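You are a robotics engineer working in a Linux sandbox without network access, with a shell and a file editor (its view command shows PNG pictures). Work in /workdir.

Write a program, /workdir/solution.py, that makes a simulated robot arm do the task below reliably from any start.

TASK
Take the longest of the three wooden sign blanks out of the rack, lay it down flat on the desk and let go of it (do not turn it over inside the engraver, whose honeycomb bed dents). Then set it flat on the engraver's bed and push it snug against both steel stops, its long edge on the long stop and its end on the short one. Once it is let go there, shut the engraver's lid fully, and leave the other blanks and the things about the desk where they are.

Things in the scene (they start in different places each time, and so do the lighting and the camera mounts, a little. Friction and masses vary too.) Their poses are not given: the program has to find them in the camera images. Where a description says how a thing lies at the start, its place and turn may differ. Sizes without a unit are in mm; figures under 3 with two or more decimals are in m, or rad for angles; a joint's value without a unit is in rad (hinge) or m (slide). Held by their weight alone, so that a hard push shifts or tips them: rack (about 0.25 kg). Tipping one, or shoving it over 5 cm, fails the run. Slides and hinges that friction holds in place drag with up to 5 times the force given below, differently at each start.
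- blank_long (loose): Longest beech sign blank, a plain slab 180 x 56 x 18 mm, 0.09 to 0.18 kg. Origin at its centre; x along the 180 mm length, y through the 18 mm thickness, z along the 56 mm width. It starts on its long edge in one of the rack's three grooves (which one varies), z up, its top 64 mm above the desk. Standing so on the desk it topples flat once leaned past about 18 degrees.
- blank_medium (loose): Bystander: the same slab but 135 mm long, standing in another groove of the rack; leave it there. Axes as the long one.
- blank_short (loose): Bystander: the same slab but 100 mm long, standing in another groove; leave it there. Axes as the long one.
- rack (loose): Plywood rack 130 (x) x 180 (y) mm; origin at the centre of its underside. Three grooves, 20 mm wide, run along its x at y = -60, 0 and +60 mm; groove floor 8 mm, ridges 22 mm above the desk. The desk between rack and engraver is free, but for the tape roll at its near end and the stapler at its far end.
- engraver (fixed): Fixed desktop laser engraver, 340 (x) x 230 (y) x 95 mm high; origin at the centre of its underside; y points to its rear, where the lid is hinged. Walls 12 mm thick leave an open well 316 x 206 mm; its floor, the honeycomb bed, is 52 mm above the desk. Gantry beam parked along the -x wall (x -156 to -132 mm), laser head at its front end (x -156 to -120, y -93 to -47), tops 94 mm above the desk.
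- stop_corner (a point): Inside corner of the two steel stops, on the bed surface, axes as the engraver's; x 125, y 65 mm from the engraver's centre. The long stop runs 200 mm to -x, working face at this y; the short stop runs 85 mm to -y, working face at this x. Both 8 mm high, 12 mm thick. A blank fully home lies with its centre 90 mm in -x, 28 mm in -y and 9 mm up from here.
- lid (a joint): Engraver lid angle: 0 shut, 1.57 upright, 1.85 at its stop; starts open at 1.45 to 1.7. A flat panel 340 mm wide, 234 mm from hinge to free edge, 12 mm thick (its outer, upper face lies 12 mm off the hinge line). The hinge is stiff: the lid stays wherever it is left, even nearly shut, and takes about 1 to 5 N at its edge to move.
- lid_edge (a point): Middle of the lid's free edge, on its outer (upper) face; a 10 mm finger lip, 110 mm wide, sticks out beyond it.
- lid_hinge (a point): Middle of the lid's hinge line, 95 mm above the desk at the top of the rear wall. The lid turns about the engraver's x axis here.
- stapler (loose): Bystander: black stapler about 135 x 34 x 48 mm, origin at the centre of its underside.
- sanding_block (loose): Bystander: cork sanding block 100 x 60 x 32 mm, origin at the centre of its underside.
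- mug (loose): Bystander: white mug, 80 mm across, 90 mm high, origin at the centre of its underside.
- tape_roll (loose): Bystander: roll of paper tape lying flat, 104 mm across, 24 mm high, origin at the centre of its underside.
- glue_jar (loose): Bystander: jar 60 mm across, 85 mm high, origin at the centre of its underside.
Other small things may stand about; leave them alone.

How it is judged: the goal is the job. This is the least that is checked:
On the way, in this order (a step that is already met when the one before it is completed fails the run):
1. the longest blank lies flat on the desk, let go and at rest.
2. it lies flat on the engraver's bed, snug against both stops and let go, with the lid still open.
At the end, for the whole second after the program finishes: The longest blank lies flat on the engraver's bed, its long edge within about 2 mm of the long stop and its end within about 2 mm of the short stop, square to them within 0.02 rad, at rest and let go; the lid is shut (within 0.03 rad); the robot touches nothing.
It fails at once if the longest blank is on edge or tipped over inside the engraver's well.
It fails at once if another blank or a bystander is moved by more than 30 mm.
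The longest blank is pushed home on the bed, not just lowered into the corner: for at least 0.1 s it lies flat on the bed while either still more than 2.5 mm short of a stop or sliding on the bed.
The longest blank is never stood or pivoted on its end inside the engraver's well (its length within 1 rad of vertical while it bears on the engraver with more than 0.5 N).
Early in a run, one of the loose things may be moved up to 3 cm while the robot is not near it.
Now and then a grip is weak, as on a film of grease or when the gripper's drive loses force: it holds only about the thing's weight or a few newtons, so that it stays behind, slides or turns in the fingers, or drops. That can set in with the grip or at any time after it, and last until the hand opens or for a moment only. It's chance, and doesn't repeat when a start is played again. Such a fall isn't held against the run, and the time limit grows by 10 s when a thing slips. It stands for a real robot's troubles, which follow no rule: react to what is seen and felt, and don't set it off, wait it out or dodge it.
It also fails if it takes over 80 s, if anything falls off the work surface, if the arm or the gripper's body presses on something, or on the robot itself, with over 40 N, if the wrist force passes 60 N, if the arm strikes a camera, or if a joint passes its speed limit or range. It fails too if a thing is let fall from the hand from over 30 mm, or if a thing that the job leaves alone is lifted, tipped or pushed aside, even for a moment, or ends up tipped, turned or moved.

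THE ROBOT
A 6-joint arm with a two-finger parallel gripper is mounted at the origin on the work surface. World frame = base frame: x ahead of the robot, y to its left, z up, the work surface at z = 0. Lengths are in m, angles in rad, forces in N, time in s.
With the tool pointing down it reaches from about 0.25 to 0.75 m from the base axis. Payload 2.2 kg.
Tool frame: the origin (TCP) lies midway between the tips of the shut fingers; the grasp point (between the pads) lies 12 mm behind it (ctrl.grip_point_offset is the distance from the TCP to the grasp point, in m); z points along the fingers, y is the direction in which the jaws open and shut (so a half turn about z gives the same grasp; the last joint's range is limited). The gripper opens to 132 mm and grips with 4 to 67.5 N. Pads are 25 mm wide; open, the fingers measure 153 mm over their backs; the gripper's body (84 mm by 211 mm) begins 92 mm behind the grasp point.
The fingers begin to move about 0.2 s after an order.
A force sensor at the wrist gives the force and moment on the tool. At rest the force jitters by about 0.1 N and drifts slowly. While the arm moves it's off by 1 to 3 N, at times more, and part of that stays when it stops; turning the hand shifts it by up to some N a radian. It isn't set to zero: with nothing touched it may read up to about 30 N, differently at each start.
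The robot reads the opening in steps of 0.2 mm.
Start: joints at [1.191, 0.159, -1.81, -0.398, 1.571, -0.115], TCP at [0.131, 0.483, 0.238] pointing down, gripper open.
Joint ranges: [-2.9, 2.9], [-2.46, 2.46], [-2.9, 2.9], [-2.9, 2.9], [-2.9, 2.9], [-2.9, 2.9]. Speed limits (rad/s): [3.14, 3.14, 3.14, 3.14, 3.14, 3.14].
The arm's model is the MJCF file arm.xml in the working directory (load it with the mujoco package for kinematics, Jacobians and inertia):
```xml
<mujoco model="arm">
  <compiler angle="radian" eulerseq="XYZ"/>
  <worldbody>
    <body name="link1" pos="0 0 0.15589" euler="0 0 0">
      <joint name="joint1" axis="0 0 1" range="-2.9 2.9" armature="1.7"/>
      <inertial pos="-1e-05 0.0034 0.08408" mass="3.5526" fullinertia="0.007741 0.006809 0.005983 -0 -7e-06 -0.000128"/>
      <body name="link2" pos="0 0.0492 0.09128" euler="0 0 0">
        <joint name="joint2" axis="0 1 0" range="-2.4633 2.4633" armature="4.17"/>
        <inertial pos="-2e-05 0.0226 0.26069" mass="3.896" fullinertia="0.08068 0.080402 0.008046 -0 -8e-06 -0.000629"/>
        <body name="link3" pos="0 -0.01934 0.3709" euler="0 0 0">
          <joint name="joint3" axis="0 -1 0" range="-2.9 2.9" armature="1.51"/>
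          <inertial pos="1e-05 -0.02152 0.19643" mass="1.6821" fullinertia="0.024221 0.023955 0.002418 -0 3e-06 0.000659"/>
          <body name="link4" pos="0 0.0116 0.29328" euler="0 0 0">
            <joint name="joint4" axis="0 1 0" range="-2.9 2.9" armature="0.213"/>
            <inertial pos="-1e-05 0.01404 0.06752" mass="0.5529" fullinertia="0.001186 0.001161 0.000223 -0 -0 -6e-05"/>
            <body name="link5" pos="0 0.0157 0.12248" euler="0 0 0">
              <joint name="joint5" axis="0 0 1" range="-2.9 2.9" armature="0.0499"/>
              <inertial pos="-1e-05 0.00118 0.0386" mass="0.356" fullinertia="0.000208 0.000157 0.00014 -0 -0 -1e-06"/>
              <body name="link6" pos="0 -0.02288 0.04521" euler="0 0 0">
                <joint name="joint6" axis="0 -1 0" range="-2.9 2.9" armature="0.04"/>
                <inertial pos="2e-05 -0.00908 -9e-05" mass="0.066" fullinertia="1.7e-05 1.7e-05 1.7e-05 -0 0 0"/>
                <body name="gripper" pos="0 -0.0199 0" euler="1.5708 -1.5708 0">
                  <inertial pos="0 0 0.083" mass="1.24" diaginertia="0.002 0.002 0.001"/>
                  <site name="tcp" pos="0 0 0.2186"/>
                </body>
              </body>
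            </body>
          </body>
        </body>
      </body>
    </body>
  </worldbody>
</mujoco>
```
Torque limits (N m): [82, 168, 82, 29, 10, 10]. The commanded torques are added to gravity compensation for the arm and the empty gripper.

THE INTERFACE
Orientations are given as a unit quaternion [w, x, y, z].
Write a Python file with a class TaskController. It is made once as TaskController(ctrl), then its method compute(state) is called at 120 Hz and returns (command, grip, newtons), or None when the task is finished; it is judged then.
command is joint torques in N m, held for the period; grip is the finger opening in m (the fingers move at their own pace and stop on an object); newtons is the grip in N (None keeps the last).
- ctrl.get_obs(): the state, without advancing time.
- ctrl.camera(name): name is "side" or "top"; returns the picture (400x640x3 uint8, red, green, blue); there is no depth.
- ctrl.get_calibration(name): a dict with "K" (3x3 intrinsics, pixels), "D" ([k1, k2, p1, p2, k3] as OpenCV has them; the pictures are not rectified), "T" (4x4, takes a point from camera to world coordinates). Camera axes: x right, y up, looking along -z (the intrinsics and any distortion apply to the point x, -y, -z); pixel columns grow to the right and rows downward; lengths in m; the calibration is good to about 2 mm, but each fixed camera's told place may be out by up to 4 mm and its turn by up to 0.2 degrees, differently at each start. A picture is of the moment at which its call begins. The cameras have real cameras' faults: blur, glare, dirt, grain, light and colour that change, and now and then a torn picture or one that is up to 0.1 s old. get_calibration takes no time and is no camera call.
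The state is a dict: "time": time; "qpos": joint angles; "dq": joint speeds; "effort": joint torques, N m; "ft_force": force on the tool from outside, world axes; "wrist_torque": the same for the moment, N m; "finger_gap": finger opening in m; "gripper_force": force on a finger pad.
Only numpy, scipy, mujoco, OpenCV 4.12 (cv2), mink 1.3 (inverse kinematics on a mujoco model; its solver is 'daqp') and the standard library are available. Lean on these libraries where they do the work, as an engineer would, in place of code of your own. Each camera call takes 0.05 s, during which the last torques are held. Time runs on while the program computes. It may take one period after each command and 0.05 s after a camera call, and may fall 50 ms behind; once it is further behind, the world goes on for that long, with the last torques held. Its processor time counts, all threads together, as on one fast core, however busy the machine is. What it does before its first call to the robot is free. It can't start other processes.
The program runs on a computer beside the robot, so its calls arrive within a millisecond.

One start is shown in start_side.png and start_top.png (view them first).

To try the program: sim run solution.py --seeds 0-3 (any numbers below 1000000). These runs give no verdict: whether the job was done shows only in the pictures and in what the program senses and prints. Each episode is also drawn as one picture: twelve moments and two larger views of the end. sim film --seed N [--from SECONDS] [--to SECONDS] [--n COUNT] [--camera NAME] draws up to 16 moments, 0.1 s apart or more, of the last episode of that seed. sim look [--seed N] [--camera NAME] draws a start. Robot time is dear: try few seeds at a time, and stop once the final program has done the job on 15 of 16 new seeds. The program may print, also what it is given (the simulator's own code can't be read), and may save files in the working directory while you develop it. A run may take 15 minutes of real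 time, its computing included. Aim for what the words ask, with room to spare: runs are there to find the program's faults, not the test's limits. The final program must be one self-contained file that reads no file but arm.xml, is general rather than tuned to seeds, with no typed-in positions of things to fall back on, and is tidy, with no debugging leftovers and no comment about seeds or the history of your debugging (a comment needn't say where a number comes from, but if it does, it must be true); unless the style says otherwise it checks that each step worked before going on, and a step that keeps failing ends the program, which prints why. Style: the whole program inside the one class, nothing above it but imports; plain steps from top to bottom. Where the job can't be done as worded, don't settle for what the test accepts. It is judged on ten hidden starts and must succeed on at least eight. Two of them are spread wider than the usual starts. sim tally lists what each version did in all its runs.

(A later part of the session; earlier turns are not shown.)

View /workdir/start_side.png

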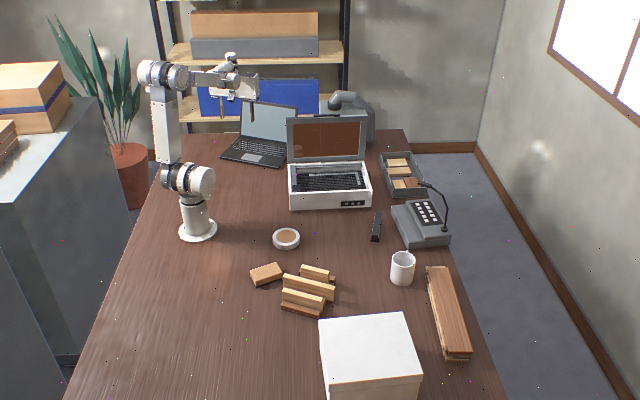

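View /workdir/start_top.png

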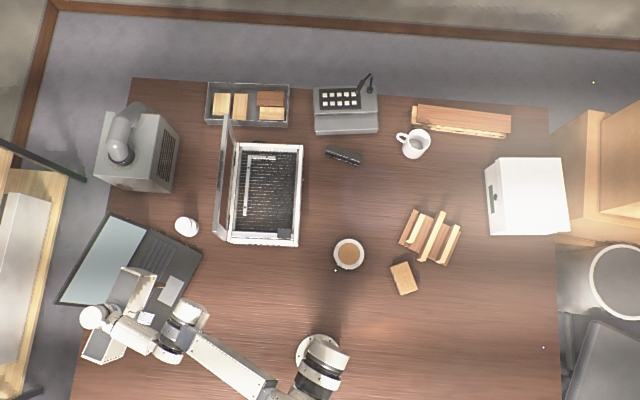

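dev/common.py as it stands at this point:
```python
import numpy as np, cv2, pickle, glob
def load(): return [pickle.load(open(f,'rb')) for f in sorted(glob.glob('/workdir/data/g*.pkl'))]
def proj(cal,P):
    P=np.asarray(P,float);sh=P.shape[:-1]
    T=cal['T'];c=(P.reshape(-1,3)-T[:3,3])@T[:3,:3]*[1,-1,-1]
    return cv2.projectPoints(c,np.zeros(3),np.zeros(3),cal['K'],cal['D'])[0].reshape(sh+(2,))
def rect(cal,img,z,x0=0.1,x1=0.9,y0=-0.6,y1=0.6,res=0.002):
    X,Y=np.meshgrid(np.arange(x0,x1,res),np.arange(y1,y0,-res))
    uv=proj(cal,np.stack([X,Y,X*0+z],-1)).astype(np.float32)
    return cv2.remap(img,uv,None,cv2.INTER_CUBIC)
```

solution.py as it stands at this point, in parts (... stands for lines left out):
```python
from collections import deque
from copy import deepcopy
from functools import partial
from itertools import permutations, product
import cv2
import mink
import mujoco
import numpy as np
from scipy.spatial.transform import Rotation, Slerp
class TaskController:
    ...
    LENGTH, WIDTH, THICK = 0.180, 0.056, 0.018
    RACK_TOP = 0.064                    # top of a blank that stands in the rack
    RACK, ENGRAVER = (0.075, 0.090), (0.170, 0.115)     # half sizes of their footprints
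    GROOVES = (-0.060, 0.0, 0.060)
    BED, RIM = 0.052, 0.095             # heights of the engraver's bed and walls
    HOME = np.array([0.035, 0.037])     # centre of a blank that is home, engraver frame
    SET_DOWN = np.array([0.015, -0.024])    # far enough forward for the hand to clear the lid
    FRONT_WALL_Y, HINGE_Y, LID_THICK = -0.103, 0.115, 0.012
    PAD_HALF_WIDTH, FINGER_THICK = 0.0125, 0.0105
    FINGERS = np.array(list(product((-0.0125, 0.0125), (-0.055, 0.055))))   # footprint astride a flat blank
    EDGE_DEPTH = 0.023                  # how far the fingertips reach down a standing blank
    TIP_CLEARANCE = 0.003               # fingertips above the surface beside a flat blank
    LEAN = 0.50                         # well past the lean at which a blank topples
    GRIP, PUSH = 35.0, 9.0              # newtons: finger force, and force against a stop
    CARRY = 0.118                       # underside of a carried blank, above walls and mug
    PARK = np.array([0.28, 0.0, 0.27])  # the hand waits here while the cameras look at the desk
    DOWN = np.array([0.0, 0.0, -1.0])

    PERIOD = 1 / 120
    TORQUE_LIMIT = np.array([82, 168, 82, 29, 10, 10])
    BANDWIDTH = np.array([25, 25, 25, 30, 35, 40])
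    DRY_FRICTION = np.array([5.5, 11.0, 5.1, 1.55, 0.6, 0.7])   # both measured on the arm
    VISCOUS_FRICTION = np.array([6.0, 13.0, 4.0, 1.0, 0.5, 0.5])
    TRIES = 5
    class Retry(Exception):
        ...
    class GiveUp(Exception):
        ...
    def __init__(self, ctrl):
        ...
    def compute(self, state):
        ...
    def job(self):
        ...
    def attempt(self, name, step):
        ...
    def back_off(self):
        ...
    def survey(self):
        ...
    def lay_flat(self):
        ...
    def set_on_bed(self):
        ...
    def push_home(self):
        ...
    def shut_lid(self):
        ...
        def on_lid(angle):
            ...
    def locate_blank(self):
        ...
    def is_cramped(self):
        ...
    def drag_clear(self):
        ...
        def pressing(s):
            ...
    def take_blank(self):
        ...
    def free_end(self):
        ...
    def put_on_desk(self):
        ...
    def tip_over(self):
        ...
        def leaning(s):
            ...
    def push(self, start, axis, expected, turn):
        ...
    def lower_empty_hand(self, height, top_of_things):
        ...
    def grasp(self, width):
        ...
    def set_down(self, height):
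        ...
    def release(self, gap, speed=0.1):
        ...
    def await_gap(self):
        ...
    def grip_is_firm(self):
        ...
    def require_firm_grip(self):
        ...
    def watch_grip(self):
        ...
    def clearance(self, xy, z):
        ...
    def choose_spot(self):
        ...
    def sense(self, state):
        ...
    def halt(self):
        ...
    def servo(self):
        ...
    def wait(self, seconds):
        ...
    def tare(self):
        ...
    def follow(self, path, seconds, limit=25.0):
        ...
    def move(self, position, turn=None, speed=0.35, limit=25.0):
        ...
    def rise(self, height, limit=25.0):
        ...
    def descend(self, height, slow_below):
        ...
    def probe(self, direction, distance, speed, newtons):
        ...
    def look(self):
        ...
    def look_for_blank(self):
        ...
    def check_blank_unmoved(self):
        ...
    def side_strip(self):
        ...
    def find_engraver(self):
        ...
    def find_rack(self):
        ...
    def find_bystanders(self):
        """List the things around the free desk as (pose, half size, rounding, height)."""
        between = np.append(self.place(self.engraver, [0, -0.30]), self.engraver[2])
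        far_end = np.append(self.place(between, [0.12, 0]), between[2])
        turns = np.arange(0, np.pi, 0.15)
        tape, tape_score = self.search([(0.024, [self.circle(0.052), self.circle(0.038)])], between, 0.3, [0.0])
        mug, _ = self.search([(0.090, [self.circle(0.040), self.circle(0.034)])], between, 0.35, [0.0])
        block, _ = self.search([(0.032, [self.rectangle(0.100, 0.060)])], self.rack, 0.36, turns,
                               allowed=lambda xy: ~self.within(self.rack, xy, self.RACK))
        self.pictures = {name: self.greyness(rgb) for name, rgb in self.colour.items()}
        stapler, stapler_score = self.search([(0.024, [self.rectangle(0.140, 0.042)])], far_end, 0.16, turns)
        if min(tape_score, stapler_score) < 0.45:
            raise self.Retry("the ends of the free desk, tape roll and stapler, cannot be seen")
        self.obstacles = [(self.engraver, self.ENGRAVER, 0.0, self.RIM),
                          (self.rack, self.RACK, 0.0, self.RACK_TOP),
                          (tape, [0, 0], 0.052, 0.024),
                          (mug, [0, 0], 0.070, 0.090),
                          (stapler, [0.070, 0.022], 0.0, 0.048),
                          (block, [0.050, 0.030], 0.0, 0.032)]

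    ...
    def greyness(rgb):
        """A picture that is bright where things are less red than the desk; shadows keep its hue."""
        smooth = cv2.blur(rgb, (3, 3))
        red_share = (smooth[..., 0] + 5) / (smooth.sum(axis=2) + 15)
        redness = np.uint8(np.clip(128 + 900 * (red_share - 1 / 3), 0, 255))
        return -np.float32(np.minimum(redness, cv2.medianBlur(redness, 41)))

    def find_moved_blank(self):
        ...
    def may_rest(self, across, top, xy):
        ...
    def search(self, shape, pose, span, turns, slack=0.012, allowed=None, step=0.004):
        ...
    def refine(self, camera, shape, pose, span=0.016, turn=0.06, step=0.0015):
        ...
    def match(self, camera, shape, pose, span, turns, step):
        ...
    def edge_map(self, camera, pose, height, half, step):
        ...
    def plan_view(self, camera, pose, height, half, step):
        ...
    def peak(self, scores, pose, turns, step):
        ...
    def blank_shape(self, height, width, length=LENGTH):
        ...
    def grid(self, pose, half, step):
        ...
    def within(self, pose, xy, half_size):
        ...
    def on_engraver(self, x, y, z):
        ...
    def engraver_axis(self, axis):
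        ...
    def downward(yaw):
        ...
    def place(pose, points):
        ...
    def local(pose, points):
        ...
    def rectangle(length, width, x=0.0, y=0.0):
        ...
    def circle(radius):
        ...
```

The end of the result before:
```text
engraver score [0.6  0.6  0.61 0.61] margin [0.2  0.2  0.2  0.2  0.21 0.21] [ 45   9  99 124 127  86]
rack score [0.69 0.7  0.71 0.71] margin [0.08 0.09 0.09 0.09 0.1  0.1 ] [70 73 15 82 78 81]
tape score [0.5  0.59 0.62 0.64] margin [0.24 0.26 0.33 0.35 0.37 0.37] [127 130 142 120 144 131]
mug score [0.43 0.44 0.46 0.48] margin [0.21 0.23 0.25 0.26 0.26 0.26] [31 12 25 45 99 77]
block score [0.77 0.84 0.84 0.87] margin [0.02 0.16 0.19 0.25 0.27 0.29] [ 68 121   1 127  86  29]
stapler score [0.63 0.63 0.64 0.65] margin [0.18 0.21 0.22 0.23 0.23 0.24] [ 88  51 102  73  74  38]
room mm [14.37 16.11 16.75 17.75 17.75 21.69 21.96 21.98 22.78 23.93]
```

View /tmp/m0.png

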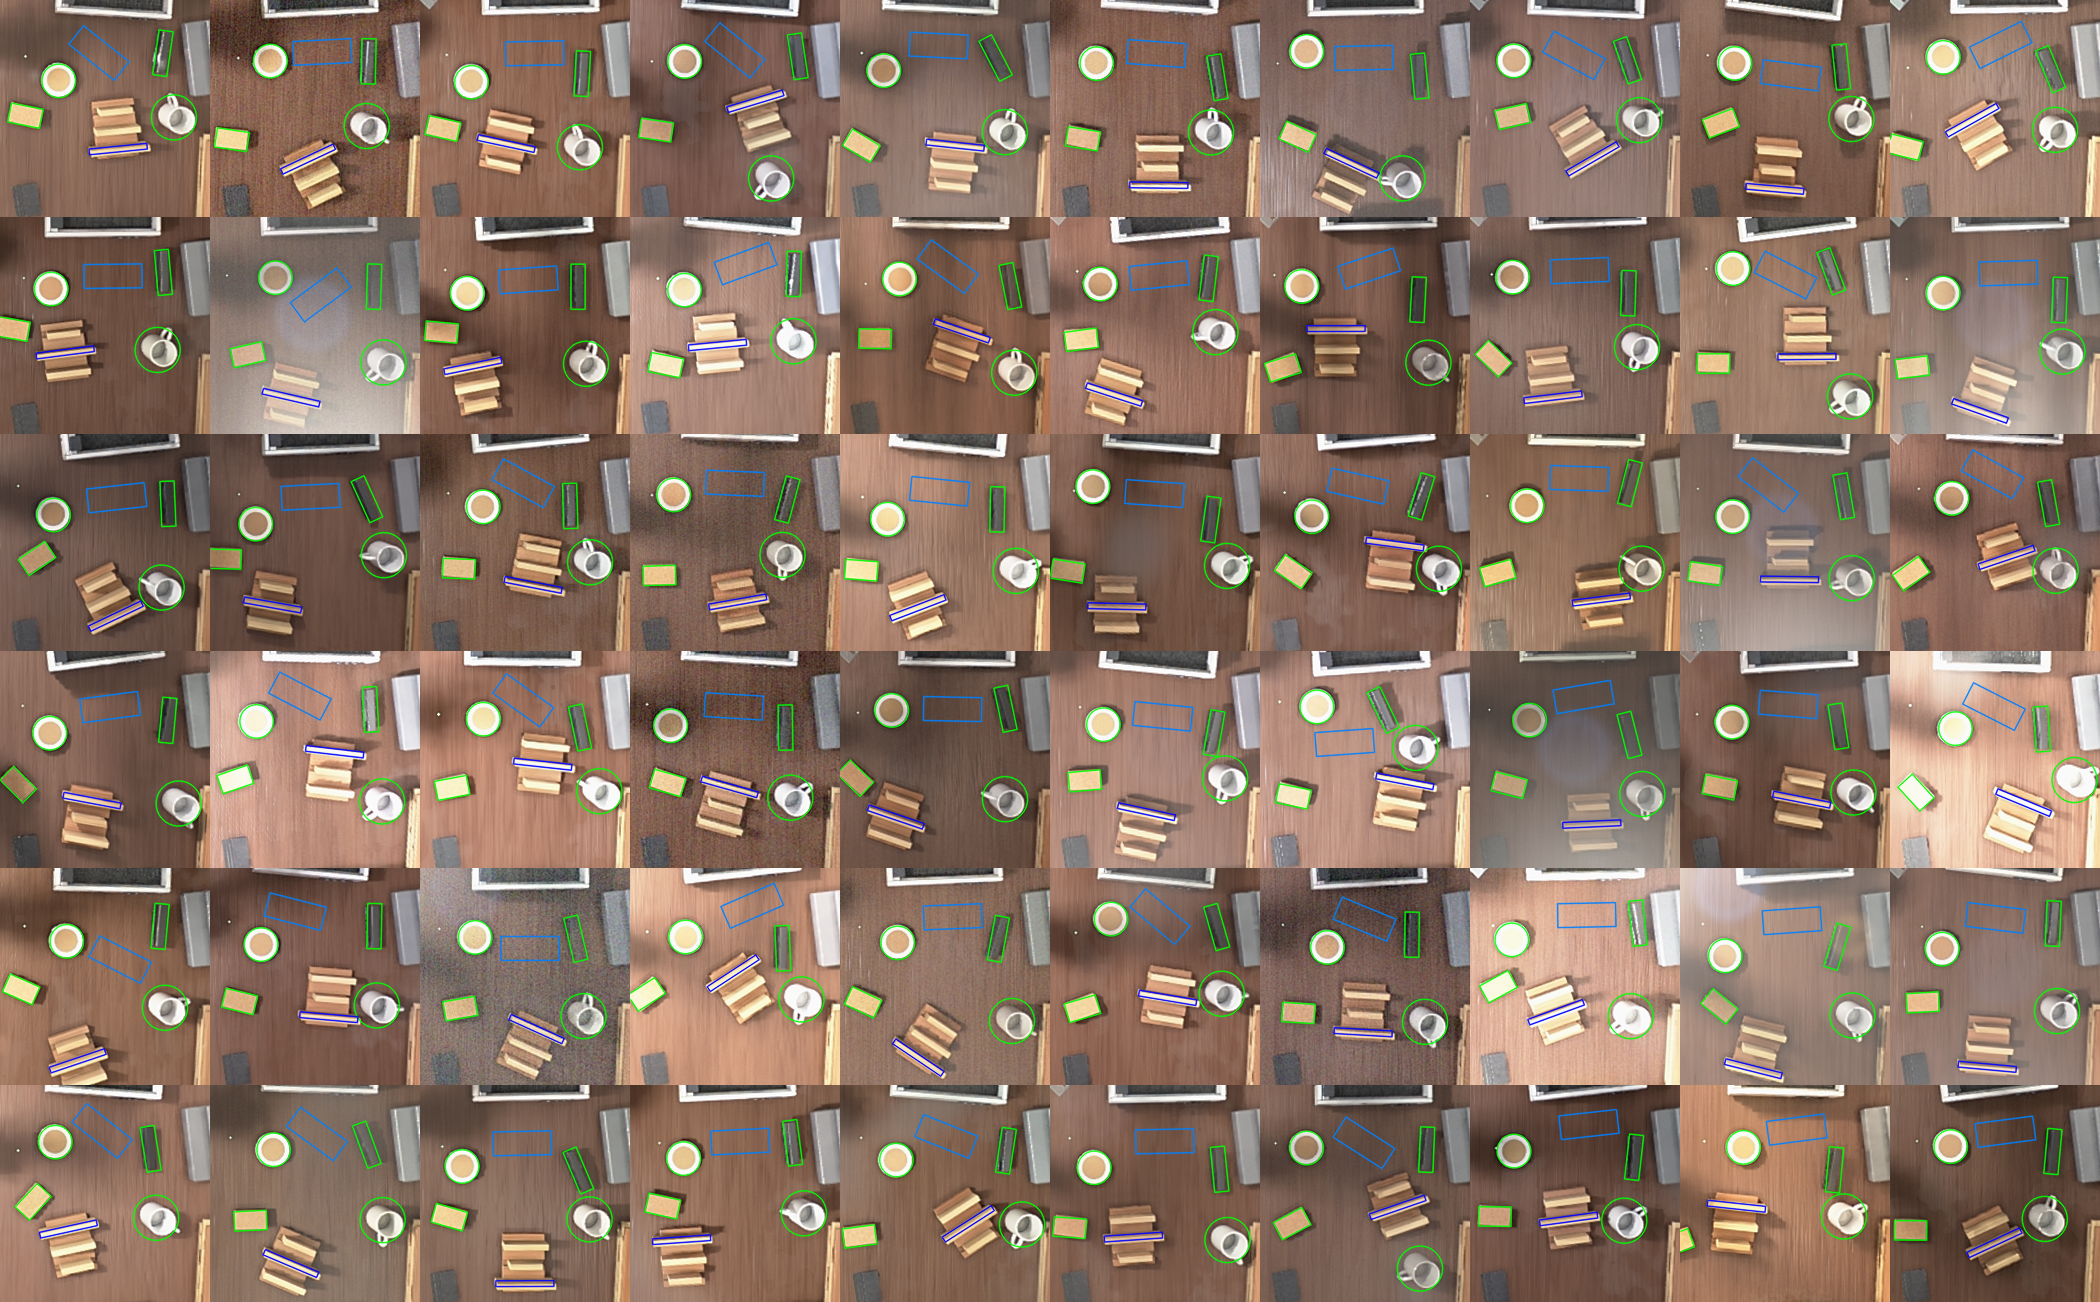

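```bash
cd /workdir; sed -i 's/PARK = np.array(\[0.28, 0.0, 0.27\])  #/PARK = np.array([0.26, 0.08, 0.27])     #/; s/stapler_score) < 0.45/stapler_score) < 0.4/' solution.py; grep -n "PARK =" solution.py; sim run solution.py --seeds 1004 | cut -c1-200;  sim run solution.py --seeds 2000-2007 | cut -c1-200
```

```text
37:    PARK = np.array([0.26, 0.08, 0.27])     # the hand waits here while the cameras look at the desk
seed 1004: ran (51.78 s, 1.36 s of it while the program computed)
  peaks (forces smoothed over 0.04 s; joint_speed as a share of its limit): {'wrist_N': 12.55, 'joint_speed': 0.78}
  printed:
    Done: the blank is home and the lid is shut.
seed 1004 drawn, picture: /workdir/pics/film_167_1004.png
1 run
seed 2000: ran (52.93 s, 1.38 s of it while the program computed)
  peaks (forces smoothed over 0.04 s; joint_speed as a share of its limit): {'wrist_N': 14.3, 'joint_speed': 0.64}
  printed:
    Done: the blank is home and the lid is shut.
seed 2001: ran (52.49 s, 1.31 s of it while the program computed)
  peaks (forces smoothed over 0.04 s; joint_speed as a share of its limit): {'wrist_N': 12.87, 'joint_speed': 0.64}
  printed:
    Done: the blank is home and the lid is shut.
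seed 2002: ran (7.29 s, 1.09 s of it while the program computed)
  peaks (forces smoothed over 0.04 s; joint_speed as a share of its limit): {'wrist_N': 1.89, 'joint_speed': 0.59}
  printed:
    2.2 s, trying to lay the blank flat on the desk: the ends of the free desk, tape roll and stapler, cannot be seen
    3.0 s, trying to lay the blank flat on the desk: the ends of the free desk, tape roll and stapler, cannot be seen
    3.9 s, trying to lay the blank flat on the desk: the ends of the free desk, tape roll and stapler, cannot be seen
    4.7 s, trying to lay the blank flat on the desk: the ends of the free desk, tape roll and stapler, cannot be seen
    5.5 s, trying to lay the blank flat on the desk: the ends of the free desk, tape roll and stapler, cannot be seen
    Stopping: could not lay the blank flat on the desk in 5 tries
seed 2003: ran (52.69 s, 1.38 s of it while the program computed)
  peaks (forces smoothed over 0.04 s; joint_speed as a share of its limit): {'wrist_N': 13.02, 'joint_speed': 0.64}
  printed:
    Done: the blank is home and the lid is shut.
seed 2004: ran (52.1 s, 1.37 s of it while the program computed)
  peaks (forces smoothed over 0.04 s; joint_speed as a share of its limit): {'wrist_N': 11.64, 'joint_speed': 0.64}
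  printed:
    Done: the blank is home and the lid is shut.
seed 2005: ran (52.98 s, 1.38 s of it while the program computed)
  peaks (forces smoothed over 0.04 s; joint_speed as a share of its limit): {'wrist_N': 13.81, 'joint_speed': 0.64}
  printed:
    Done: the blank is home and the lid is shut.
seed 2006: ran (52.73 s, 1.31 s of it while the program computed)
  peaks (forces smoothed over 0.04 s; joint_speed as a share of its limit): {'wrist_N': 12.32, 'joint_speed': 0.65}
  printed:
    Done: the blank is home and the lid is shut.
seed 2007: ran (52.93 s, 1.27 s of it while the program computed)
  peaks (forces smoothed over 0.04 s; joint_speed as a share of its limit): {'wrist_N': 12.25, 'joint_speed': 0.64}
  printed:
    Done: the blank is home and the lid is shut.
seed 2000 drawn, picture: /workdir/pics/film_175_2000.png
seed 2001 drawn, picture: /workdir/pics/film_175_2001.png
seed 2002 drawn, picture: /workdir/pics/film_175_2002.png
seed 2003 drawn, picture: /workdir/pics/film_175_2003.png
seed 2004 drawn, picture: /workdir/pics/film_175_2004.png
seed 2005 drawn, picture: /workdir/pics/film_175_2005.png
seed 2006 drawn, picture: /workdir/pics/film_175_2006.png
seed 2007 drawn, picture: /workdir/pics/film_175_2007.png
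8 run
```

```bash
cd /workdir; (cat solution.py dev/wrap.py; echo '
_D=TaskController
class TaskController(_D):
    TRIES=1
    def search(self,*a,**k):
        r=super().search(*a,**k); print(r); return r
    def take_blank(self):
        raise self.GiveUp("x")
        yield') > dev/one.py; sim run dev/one.py --seeds 2002 | cut -c1-300; python3 - <<'E'
import sys,pickle,glob,os;sys.path.insert(0,'dev')
from common import *
f=max(glob.glob('logs/*.pkl'),key=os.path.getmtime);print(f)
d=pickle.load(open(f,'rb'))
cv2.imwrite('/tmp/a.png',np.vstack([np.hstack([rect(d['cal'][c],l[2][c],0.024,0.2,0.95,-0.35,0.25,0.001)[...,::-1] for l in d['looks']]) for c in('top','side')]))
E
```

View /tmp/a.png

```text
seed 2002: ran (3.95 s, 0.38 s of it while the program computed)
  peaks (forces smoothed over 0.04 s; joint_speed as a share of its limit): {'wrist_N': 1.89, 'joint_speed': 0.59}
  printed:
    (array([ 0.552,  0.248, -0.1  ]), 0.8228327035903931)
    (array([ 0.614 , -0.288 , -0.0708]), 0.8436064720153809)
    (array([ 0.3569, -0.051 , -0.09  ]), 0.9507614374160767)
    (array([ 0.7467, -0.2267, -0.09  ]), 0.6106297969818115)
    (array([ 0.2825, -0.2416,  0.3992]), 1.0124964714050293)
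    (array([ 0.802, -0.059,  1.71 ]), 0.35054248571395874)
    2.1 s, trying to lay the blank flat on the desk: the ends of the free desk, tape roll and stapler, cannot be seen
    Stopping: could not lay the blank flat on the desk in 1 tries
      touch [] grasp fmax [] lid fmax 0.0
      end 2.1 /workdir/logs/0.23080.pkl
seed 2002 drawn, picture: /workdir/pics/film_176_2002.png
1 run
logs/0.23080.pkl
```

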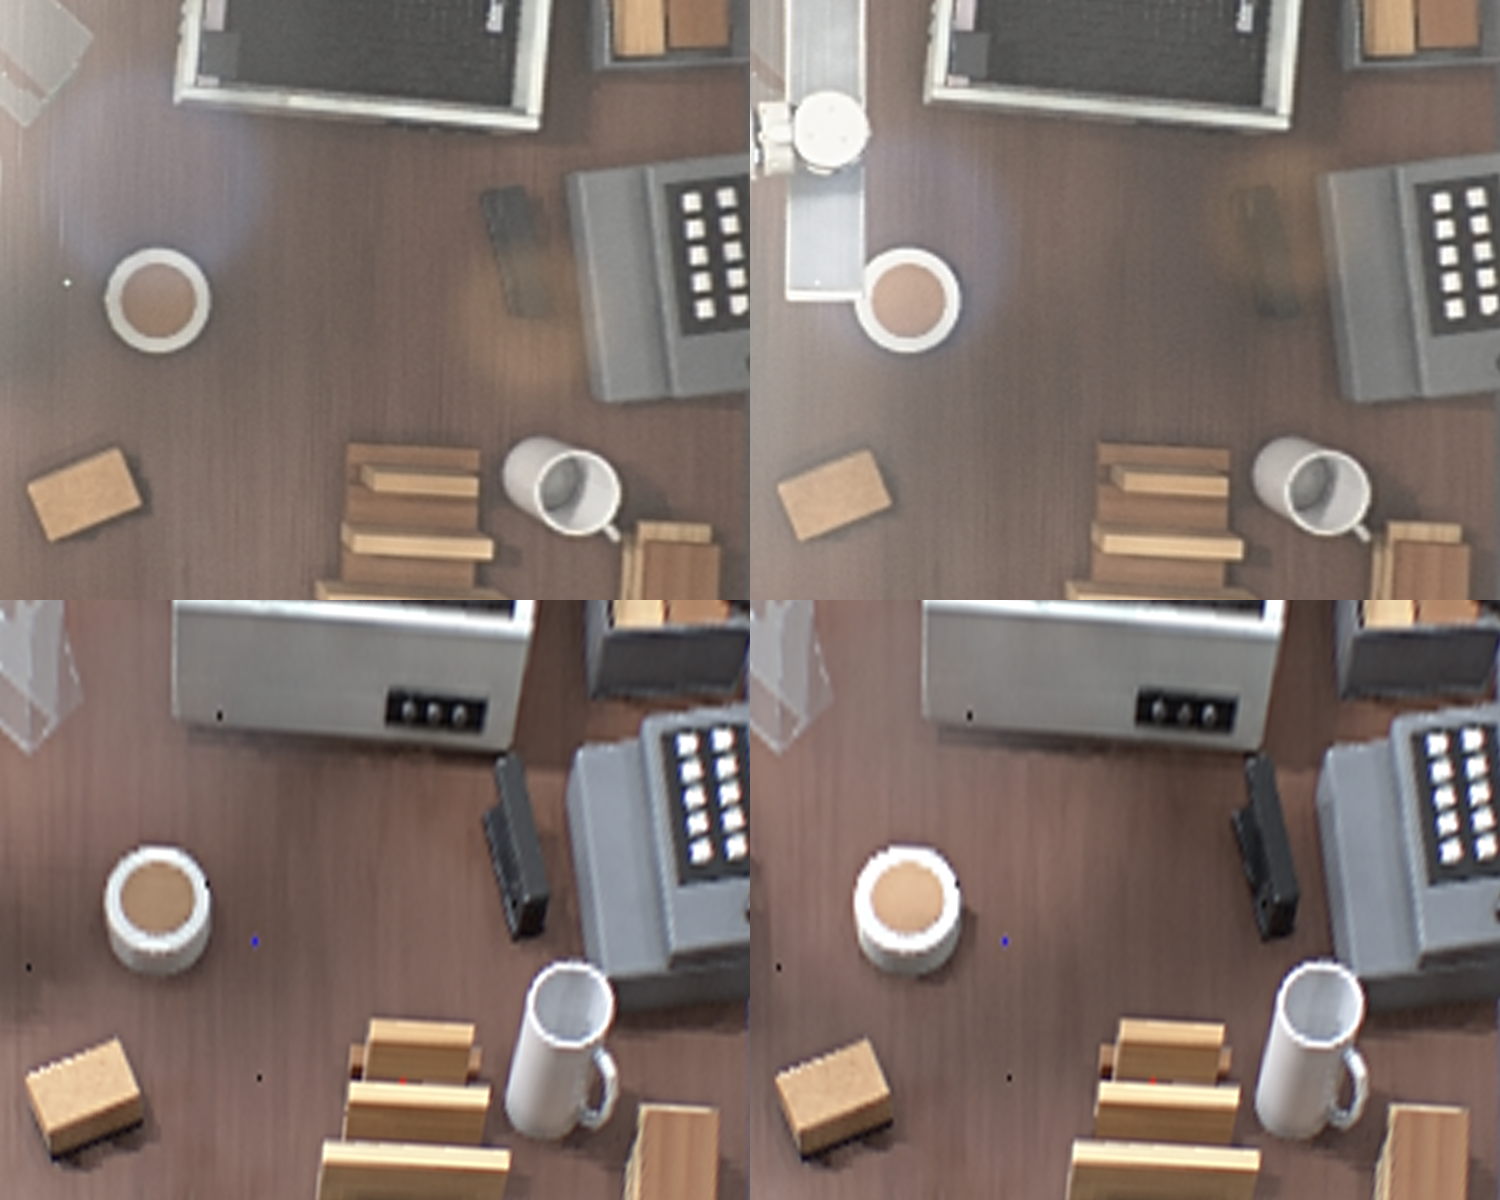

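```bash
cd /workdir; python3 - <<'E'
s=open('dev/t5.py').read()
s=s[:s.index('def old')]+'''
def share(rgb):
    b=cv2.blur(rgb,(3,3));return np.uint8(np.clip(128+900*((b[...,0]+5)/(b.sum(2)+15)-1/3),0,255))
def red(rgb): return np.uint8(np.clip(cv2.blur(rgb[...,0],(3,3)),0,255))
def lred(rgb): return np.uint8(np.clip(100*np.log(cv2.blur(rgb[...,0],(3,3))+10)-300,0,255))
def cl(h,k): return -np.float32(np.minimum(h,cv2.medianBlur(h,k)))
R=lambda l,w:TaskController.rectangle(l,w)
one=[(.024,[R(.14,.042)])]
F={'hue':lambda r:cl(share(r),41),'hue_nc':lambda r:-np.float32(share(r)),'hue+red':lambda r:cl(share(r),41)+cl(red(r),41),
'huenc+red':lambda r:-np.float32(share(r))+cl(red(r),41),'hue+lred':lambda r:cl(share(r),41)+cl(lred(r),41),'huenc+lred':lambda r:-np.float32(share(r))+cl(lred(r),41),'huenc+rednc':lambda r:-np.float32(share(r))-red(r)}
def run(i):
    cal,col=S[i]
    class C:
        def get_calibration(s,n): return cal[n]
    t=TaskController(C());t.colour={c:np.float32(v) for c,v in col.items()};t.pictures={n:v@np.float32([.2,.5,.3]) for n,v in t.colour.items()}
    t.find_engraver();fe=np.append(t.place(t.engraver,[.12,-.30]),t.engraver[2]);o={}
    for k,f in F.items():
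        t.pictures={n:f(v) for n,v in t.colour.items()}
        p,s=t.search(one,fe,.16,np.arange(0,np.pi,.15))
        p2,s2=t.search(one,fe,.16,np.arange(0,np.pi,.15),allowed=lambda xy:~t.within(p,xy,[.11,.035]))
        o[k]=(p,s,s2)
    return o
O=Pool(4).map(run,range(len(S)))
for k in F:
    m=np.array([o[k][1]-o[k][2] for o in O]);s=np.array([o[k][1] for o in O])
    off=[(i,round(float(np.linalg.norm(o[k][0][:2]-np.median([v[0][:2] for v in o.values()],0))),3)) for i,o in enumerate(O)]
    print(k,len(O),'margin',np.sort(m)[:6],'at',np.argsort(m)[:6],'med %.2f'%np.median(m),'minscore',np.sort(s)[:3],'maxfalse %.2f'%max(o[k][2] for o in O),'off',[x for x in off if x[1]>.012], O[np.argmin([o['hue'][1] for o in O])][k][0])
'''
open('dev/t7.py','w').write(s)
E
python3 dev/t7.py
```

```text
hue 146 margin [0.01 0.18 0.21 0.22 0.23 0.23] at [134  88  51 102  73  74] med 0.35 minscore [0.35 0.63 0.63] maxfalse 0.60 off [(134, 0.096)] [ 0.8  -0.06  1.71]
hue_nc 146 margin [0.14 0.19 0.22 0.22 0.23 0.24] at [ 88 114 102 112 134 111] med 0.33 minscore [0.62 0.65 0.69] maxfalse 0.65 off [] [ 0.72 -0.01  1.71]
hue+red 146 margin [0.08 0.08 0.11 0.12 0.13 0.14] at [145  79 107  28  19 114] med 0.30 minscore [0.5  0.52 0.53] maxfalse 0.60 off [(28, 0.029), (107, 0.028)] [ 0.72 -0.01  1.71]
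huenc+red 146 margin [0.12 0.12 0.16 0.17 0.17 0.17] at [ 88  37 111  24 107 135] med 0.27 minscore [0.62 0.62 0.67] maxfalse 0.64 off [] [ 0.72 -0.01  1.71]
hue+lred 146 margin [0.04 0.06 0.09 0.1  0.14 0.15] at [ 28 107 145  79  19 114] med 0.31 minscore [0.46 0.51 0.54] maxfalse 0.61 off [(28, 0.029), (107, 0.028)] [ 0.72 -0.01  1.71]
huenc+lred 146 margin [0.11 0.15 0.17 0.18 0.19 0.19] at [ 88 111  37  24 135 102] med 0.28 minscore [0.63 0.67 0.67] maxfalse 0.65 off [] [ 0.72 -0.01  1.71]
huenc+rednc 146 margin [0.07 0.1  0.11 0.12 0.15 0.16] at [131 102  28  58  19  88] med 0.35 minscore [0.61 0.61 0.67] maxfalse 0.64 off [] [ 0.72 -0.01  1.71]
```

```bash
cd /workdir; python3 - <<'E'
s=open('solution.py').read()
a='''        redness = np.uint8(np.clip(128 + 900 * (red_share - 1 / 3), 0, 255))
        return -np.float32(np.minimum(redness, cv2.medianBlur(redness, 41)))
'''
assert a in s
s=s.replace(a,'''        return -np.clip(900 * (red_share - 1 / 3), -128, 128)
''')
open('solution.py','w').write(s)
E
python3 dev/t6.py && sim run solution.py --seeds 2002 | cut -c1-200 && sim run solution.py --seeds 3000-3007 | cut -c1-200
```

```text
engraver score [0.6  0.6  0.61 0.61] margin [0.2  0.2  0.2  0.2  0.21 0.21] [ 45   9  99 124 127  86]
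rack score [0.69 0.7  0.71 0.71] margin [0.08 0.09 0.09 0.09 0.1  0.1 ] [70 73 15 82 78 81]
tape score [0.5  0.59 0.62 0.64] margin [0.24 0.26 0.33 0.35 0.37 0.37] [127 130 143 120 145 131]
mug score [0.43 0.44 0.46 0.48] margin [0.21 0.23 0.25 0.26 0.26 0.26] [31 12 25 45 99 77]
block score [0.77 0.84 0.84 0.87] margin [0.02 0.16 0.19 0.25 0.27 0.29] [ 68 121   1 127  86  29]
stapler score [0.62 0.65 0.69 0.72] margin [0.14 0.19 0.22 0.23 0.24 0.24] [ 88 114 102 112 134 111]
room mm [14.37 16.39 16.75 17.75 17.75 21.69 21.96 21.98 22.78 23.96]
seed 2002: ran (52.16 s, 1.32 s of it while the program computed)
  peaks (forces smoothed over 0.04 s; joint_speed as a share of its limit): {'wrist_N': 12.71, 'joint_speed': 0.64}
  printed:
    Done: the blank is home and the lid is shut.
seed 2002 drawn, picture: /workdir/pics/film_177_2002.png
1 run
seed 3000: ran (51.83 s, 1.36 s of it while the program computed)
  peaks (forces smoothed over 0.04 s; joint_speed as a share of its limit): {'wrist_N': 13.31, 'joint_speed': 0.64}
  printed:
    Done: the blank is home and the lid is shut.
seed 3001: ran (53.21 s, 1.4 s of it while the program computed)
  peaks (forces smoothed over 0.04 s; joint_speed as a share of its limit): {'wrist_N': 12.76, 'joint_speed': 0.65}
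  printed:
    Done: the blank is home and the lid is shut.
seed 3002: ran (51.48 s, 1.38 s of it while the program computed)
  peaks (forces smoothed over 0.04 s; joint_speed as a share of its limit): {'wrist_N': 12.46, 'joint_speed': 0.65}
  printed:
    Done: the blank is home and the lid is shut.
seed 3003: ran (62.85 s, 1.84 s of it while the program computed)
  peaks (forces smoothed over 0.04 s; joint_speed as a share of its limit): {'wrist_N': 13.68, 'joint_speed': 0.77}
  printed:
    24.7 s, trying to set the blank on the bed: the grip has gone weak
    Done: the blank is home and the lid is shut.
seed 3004: ran (51.9 s, 1.39 s of it while the program computed)
  peaks (forces smoothed over 0.04 s; joint_speed as a share of its limit): {'wrist_N': 13.58, 'joint_speed': 0.65}
  printed:
    Done: the blank is home and the lid is shut.
seed 3005: ran (52.39 s, 1.35 s of it while the program computed)
  peaks (forces smoothed over 0.04 s; joint_speed as a share of its limit): {'wrist_N': 13.3, 'joint_speed': 0.63}
  printed:
    Done: the blank is home and the lid is shut.
seed 3006: ran (52.48 s, 1.3 s of it while the program computed)
  peaks (forces smoothed over 0.04 s; joint_speed as a share of its limit): {'wrist_N': 12.55, 'joint_speed': 0.79}
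  printed:
    Done: the blank is home and the lid is shut.
seed 3007: ran (53.84 s, 1.38 s of it while the program computed)
  peaks (forces smoothed over 0.04 s; joint_speed as a share of its limit): {'wrist_N': 13.83, 'joint_speed': 0.64}
  printed:
    14.0 s: the grip is weak, gripping again
    Done: the blank is home and the lid is shut.
seed 3000 drawn, picture: /workdir/pics/film_185_3000.png
seed 3001 drawn, picture: /workdir/pics/film_185_3001.png
seed 3002 drawn, picture: /workdir/pics/film_185_3002.png
seed 3003 drawn, picture: /workdir/pics/film_185_3003.png
seed 3004 drawn, picture: /workdir/pics/film_185_3004.png
seed 3005 drawn, picture: /workdir/pics/film_185_3005.png
seed 3006 drawn, picture: /workdir/pics/film_185_3006.png
seed 3007 drawn, picture: /workdir/pics/film_185_3007.png
8 run
```

```bash
cd /workdir; sim run solution.py --seeds 3008-3015 | cut -c1-200; python3 - <<'E'
import cv2,glob,numpy as np
T=[];S=[]
for s in range(3000,3016):
    im=cv2.imread(sorted(glob.glob('/workdir/pics/film_*_%d.png'%s))[-1]);h=im.shape[0]-450
    a=im[h:,:600];T.append(np.hstack([cv2.resize(a[90:350,140:480],None,fx=.75,fy=.75,interpolation=cv2.INTER_AREA)]))
    T[-1]=cv2.resize(a[100:350,140:480],None,fx=1.5,fy=1.5,interpolation=cv2.INTER_CUBIC)
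    b=im[:225,:300]; S.append(np.hstack([cv2.resize(b[85:195,100:225],(250,220),interpolation=cv2.INTER_CUBIC),im[h+170:h+390,800:1050]]))
cv2.imwrite('/tmp/a.png',np.vstack([np.hstack(T[i*4:i*4+4]) for i in range(4)]))
cv2.imwrite('/tmp/b.png',np.vstack([np.hstack(S[i*4:i*4+4]) for i in range(4)]))
E
```

View /tmp/a.png

View /tmp/b.png

```text
seed 3008: ran (51.88 s, 1.32 s of it while the program computed)
  peaks (forces smoothed over 0.04 s; joint_speed as a share of its limit): {'wrist_N': 13.09, 'joint_speed': 0.64}
  printed:
    Done: the blank is home and the lid is shut.
seed 3009: ran (52.66 s, 1.39 s of it while the program computed)
  peaks (forces smoothed over 0.04 s; joint_speed as a share of its limit): {'wrist_N': 12.93, 'joint_speed': 0.64}
  printed:
    Done: the blank is home and the lid is shut.
seed 3010: ran (52.09 s, 1.32 s of it while the program computed)
  peaks (forces smoothed over 0.04 s; joint_speed as a share of its limit): {'wrist_N': 13.85, 'joint_speed': 0.78}
  printed:
    Done: the blank is home and the lid is shut.
seed 3011: ran (52.59 s, 1.34 s of it while the program computed)
  peaks (forces smoothed over 0.04 s; joint_speed as a share of its limit): {'wrist_N': 11.83, 'joint_speed': 0.64}
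  printed:
    Done: the blank is home and the lid is shut.
seed 3012: ran (52.26 s, 1.33 s of it while the program computed)
  peaks (forces smoothed over 0.04 s; joint_speed as a share of its limit): {'wrist_N': 10.63, 'joint_speed': 0.63}
  printed:
    Done: the blank is home and the lid is shut.
seed 3013: ran (51.19 s, 1.35 s of it while the program computed)
  peaks (forces smoothed over 0.04 s; joint_speed as a share of its limit): {'wrist_N': 13.76, 'joint_speed': 0.63}
  printed:
    Done: the blank is home and the lid is shut.
seed 3014: ran (51.7 s, 1.26 s of it while the program computed)
  peaks (forces smoothed over 0.04 s; joint_speed as a share of its limit): {'wrist_N': 12.09, 'joint_speed': 0.64}
  printed:
    Done: the blank is home and the lid is shut.
seed 3015: ran (52.43 s, 1.35 s of it while the program computed)
  peaks (forces smoothed over 0.04 s; joint_speed as a share of its limit): {'wrist_N': 11.55, 'joint_speed': 0.63}
  printed:
    Done: the blank is home and the lid is shut.
seed 3008 drawn, picture: /workdir/pics/film_193_3008.png
seed 3009 drawn, picture: /workdir/pics/film_193_3009.png
seed 3010 drawn, picture: /workdir/pics/film_193_3010.png
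seed 3011 drawn, picture: /workdir/pics/film_193_3011.png
seed 3012 drawn, picture: /workdir/pics/film_193_3012.png
seed 3013 drawn, picture: /workdir/pics/film_193_3013.png
seed 3014 drawn, picture: /workdir/pics/film_193_3014.png
seed 3015 drawn, picture: /workdir/pics/film_193_3015.png
8 run
```

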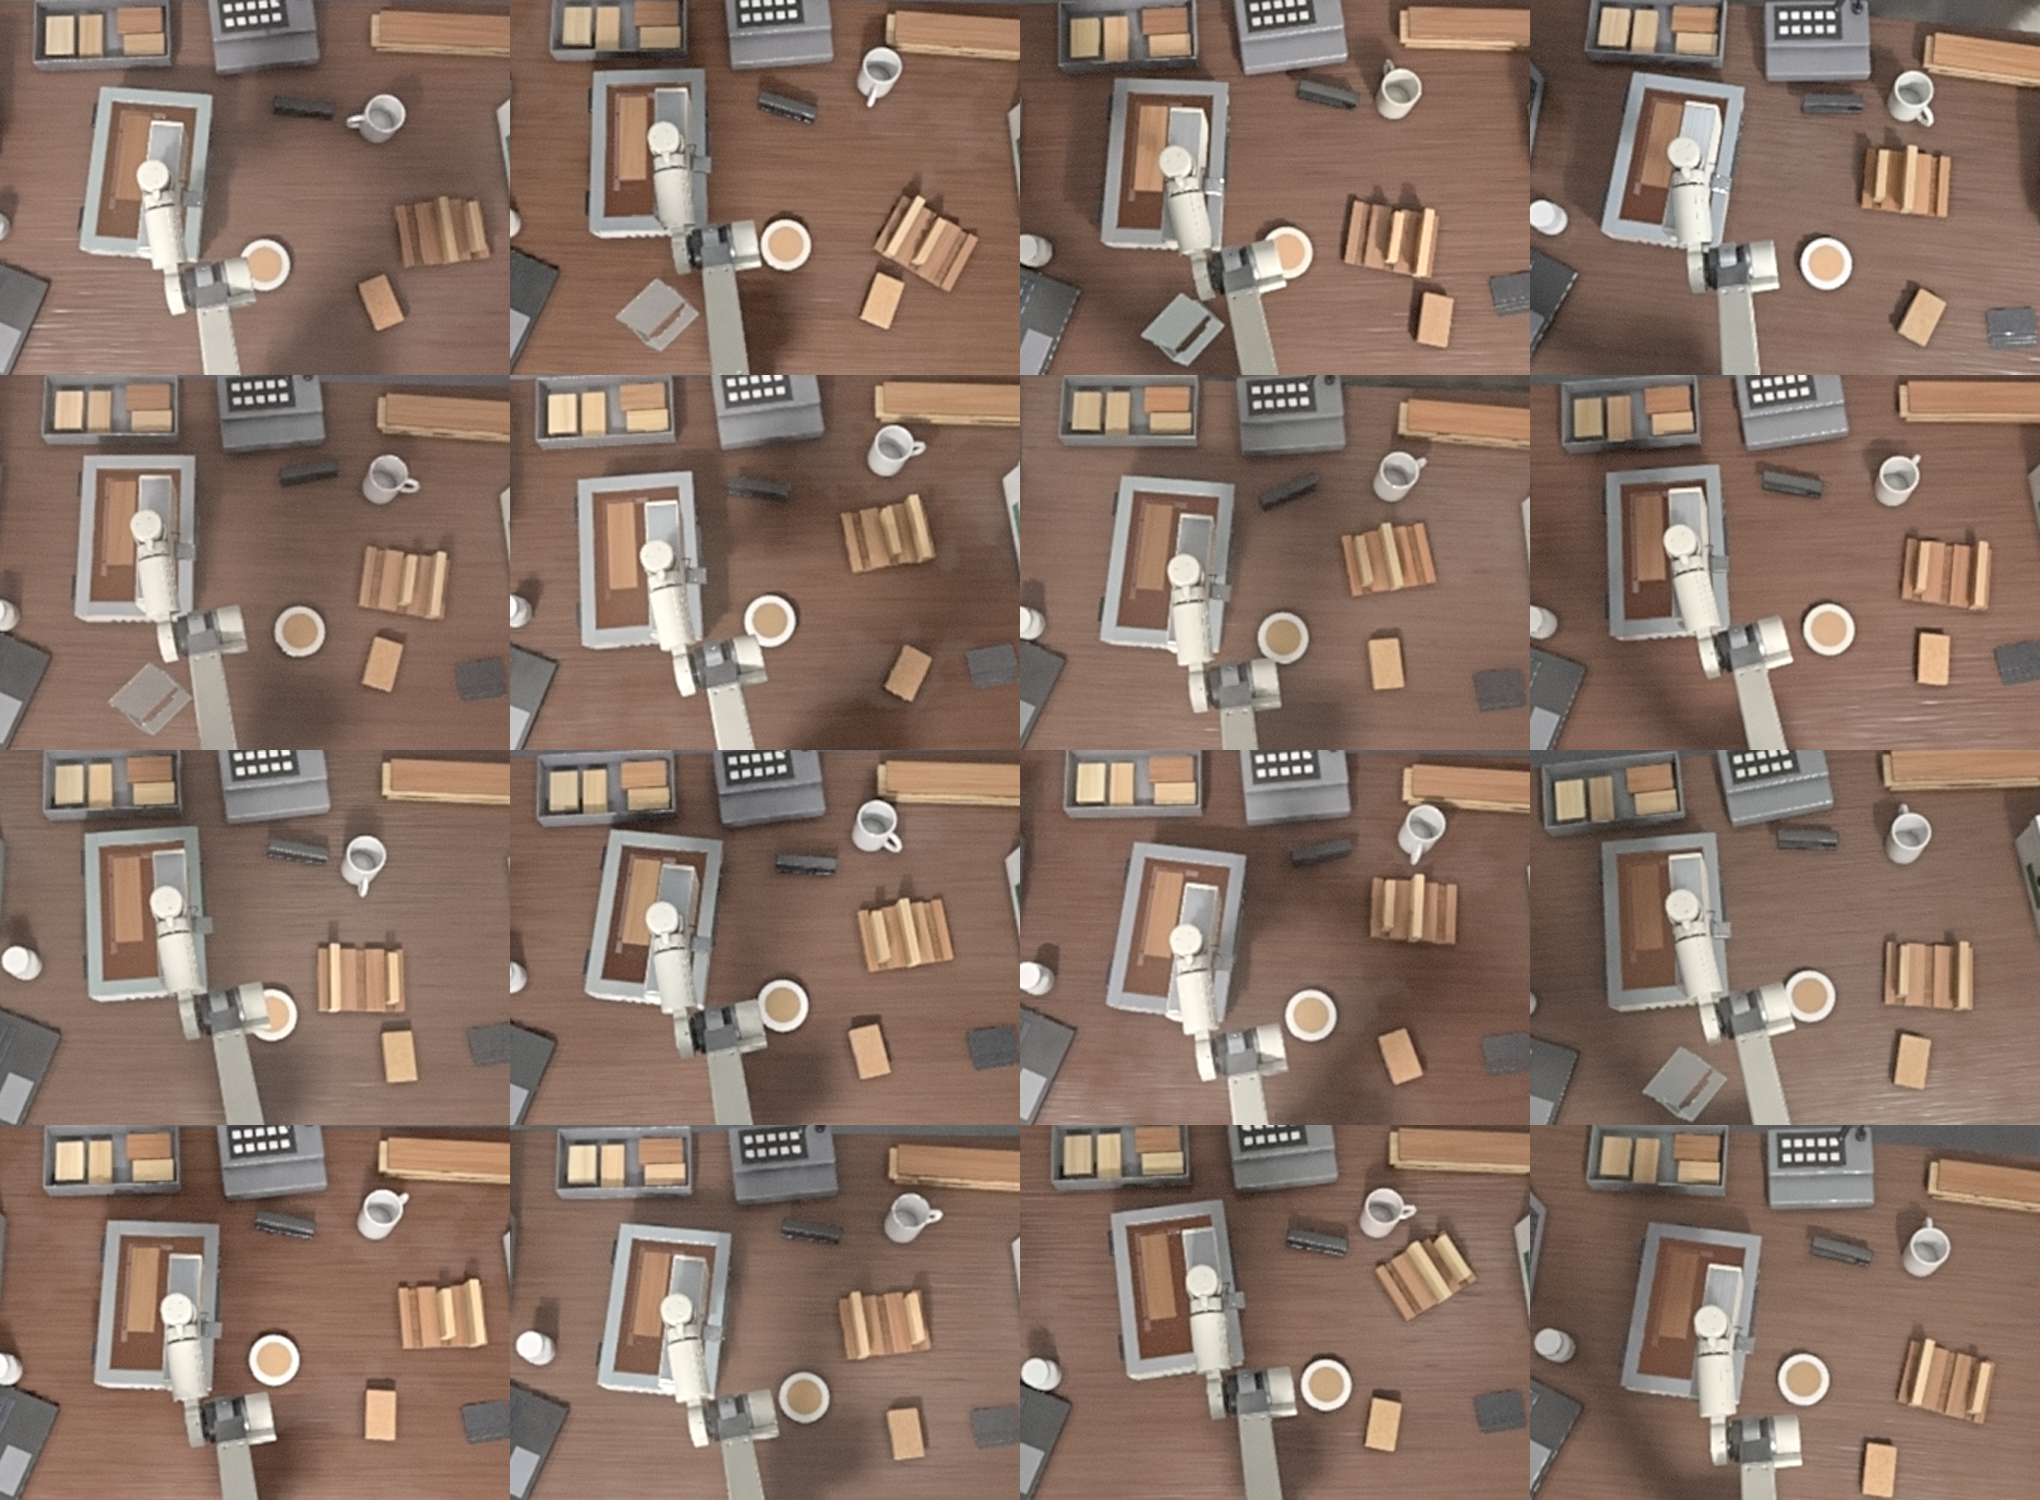

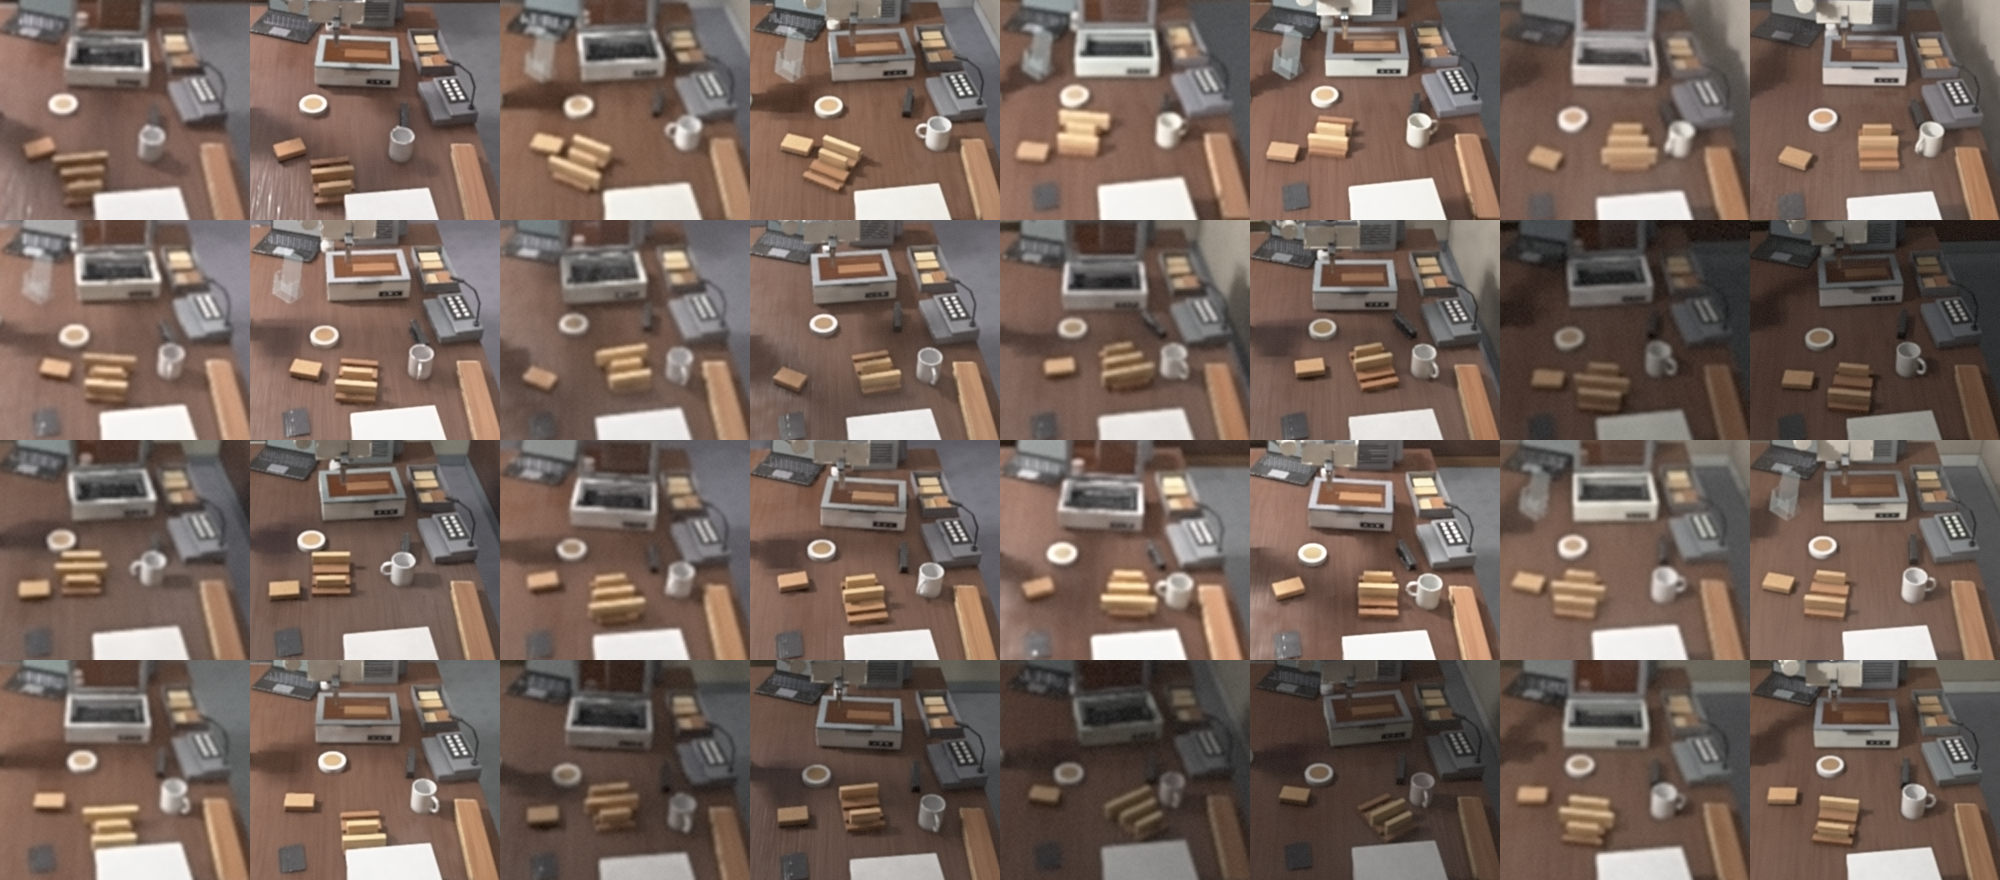

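```bash
cd /workdir; sim tally solution.py | cut -c1-220 | tail -20; grep -n -i -E "seed|debug|open\(|pickle|self\.found|print" solution.py; awk 'length>120' solution.py; grep -n -v '^ ' solution.py | grep -v ':$' ; wc -l solution.py
```

```text
versions 1-19: 148 runs
version 20, dev/inj_21.py: 1 runs, on seeds 21; peak wrist force 8 N, highest fall 38 mm, largest shift of a thing to be left alone 0 mm
version 21, dev/perch_run.py: 2 runs, on seeds 19-20; peak wrist force 7 N, highest fall 4 mm, largest shift of a thing to be left alone 6 mm
version 22, dev/perch_run.py: 1 runs, on seeds 20; peak wrist force 4 N, highest fall 4 mm, largest shift of a thing to be left alone 0 mm
version 23, dev/perch_run2.py: 1 runs, on seeds 13; peak wrist force 13 N, highest fall 0 mm, largest shift of a thing to be left alone 12 mm
version 24, dev/snug_run.py: 2 runs, on seeds 22-23; peak wrist force 11 N, highest fall 1 mm, largest shift of a thing to be left alone 0 mm
version 25, dev/perch_run2.py: 1 runs, on seeds 13; peak wrist force 12 N, highest fall 2 mm, largest shift of a thing to be left alone 3 mm
version 26, dev/turn_run.py: 1 runs, on seeds 24; peak wrist force 3 N, highest fall 2 mm, largest shift of a thing to be left alone 0 mm
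version 27, solution.py: 8 runs, on seeds 1000-1007; peak wrist force 16 N, highest fall 2 mm, largest shift of a thing to be left alone 23 mm
version 28, dev/one.py: 1 runs, on seeds 1004; peak wrist force 9 N, highest fall 0 mm, largest shift of a thing to be left alone 23 mm
version 29, solution.py: 9 runs, on seeds 1004,2000-2007; peak wrist force 14 N, highest fall 2 mm, largest shift of a thing to be left alone 0 mm
version 30, dev/one.py: 1 runs, on seeds 2002; peak wrist force 2 N, highest fall 0 mm, largest shift of a thing to be left alone 0 mm
version 31, solution.py as it stands: 17 runs, on seeds 2002,3000-3015; peak wrist force 14 N, highest fall 2 mm, largest shift of a thing to be left alone 2 mm
23:    RACK, ENGRAVER = (0.075, 0.090), (0.170, 0.115)     # half sizes of their footprints
31:    FINGERS = np.array(list(product((-0.0125, 0.0125), (-0.055, 0.055))))   # footprint astride a flat blank
81:            print(f"Stopping: {reason}")
95:        print("Done: the blank is home and the lid is shut.")
105:                print(f"{self.state['time']:.1f} s, trying to {name}: {reason}")
342:            print(f"{self.state['time']:.1f} s: the grip is weak, gripping again")
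1:from collections import deque
2:from copy import deepcopy
3:from functools import partial
4:from itertools import permutations, product
6:import cv2
7:import mink
8:import mujoco
9:import numpy as np
10:from scipy.spatial.transform import Rotation, Slerp
756 solution.py
```

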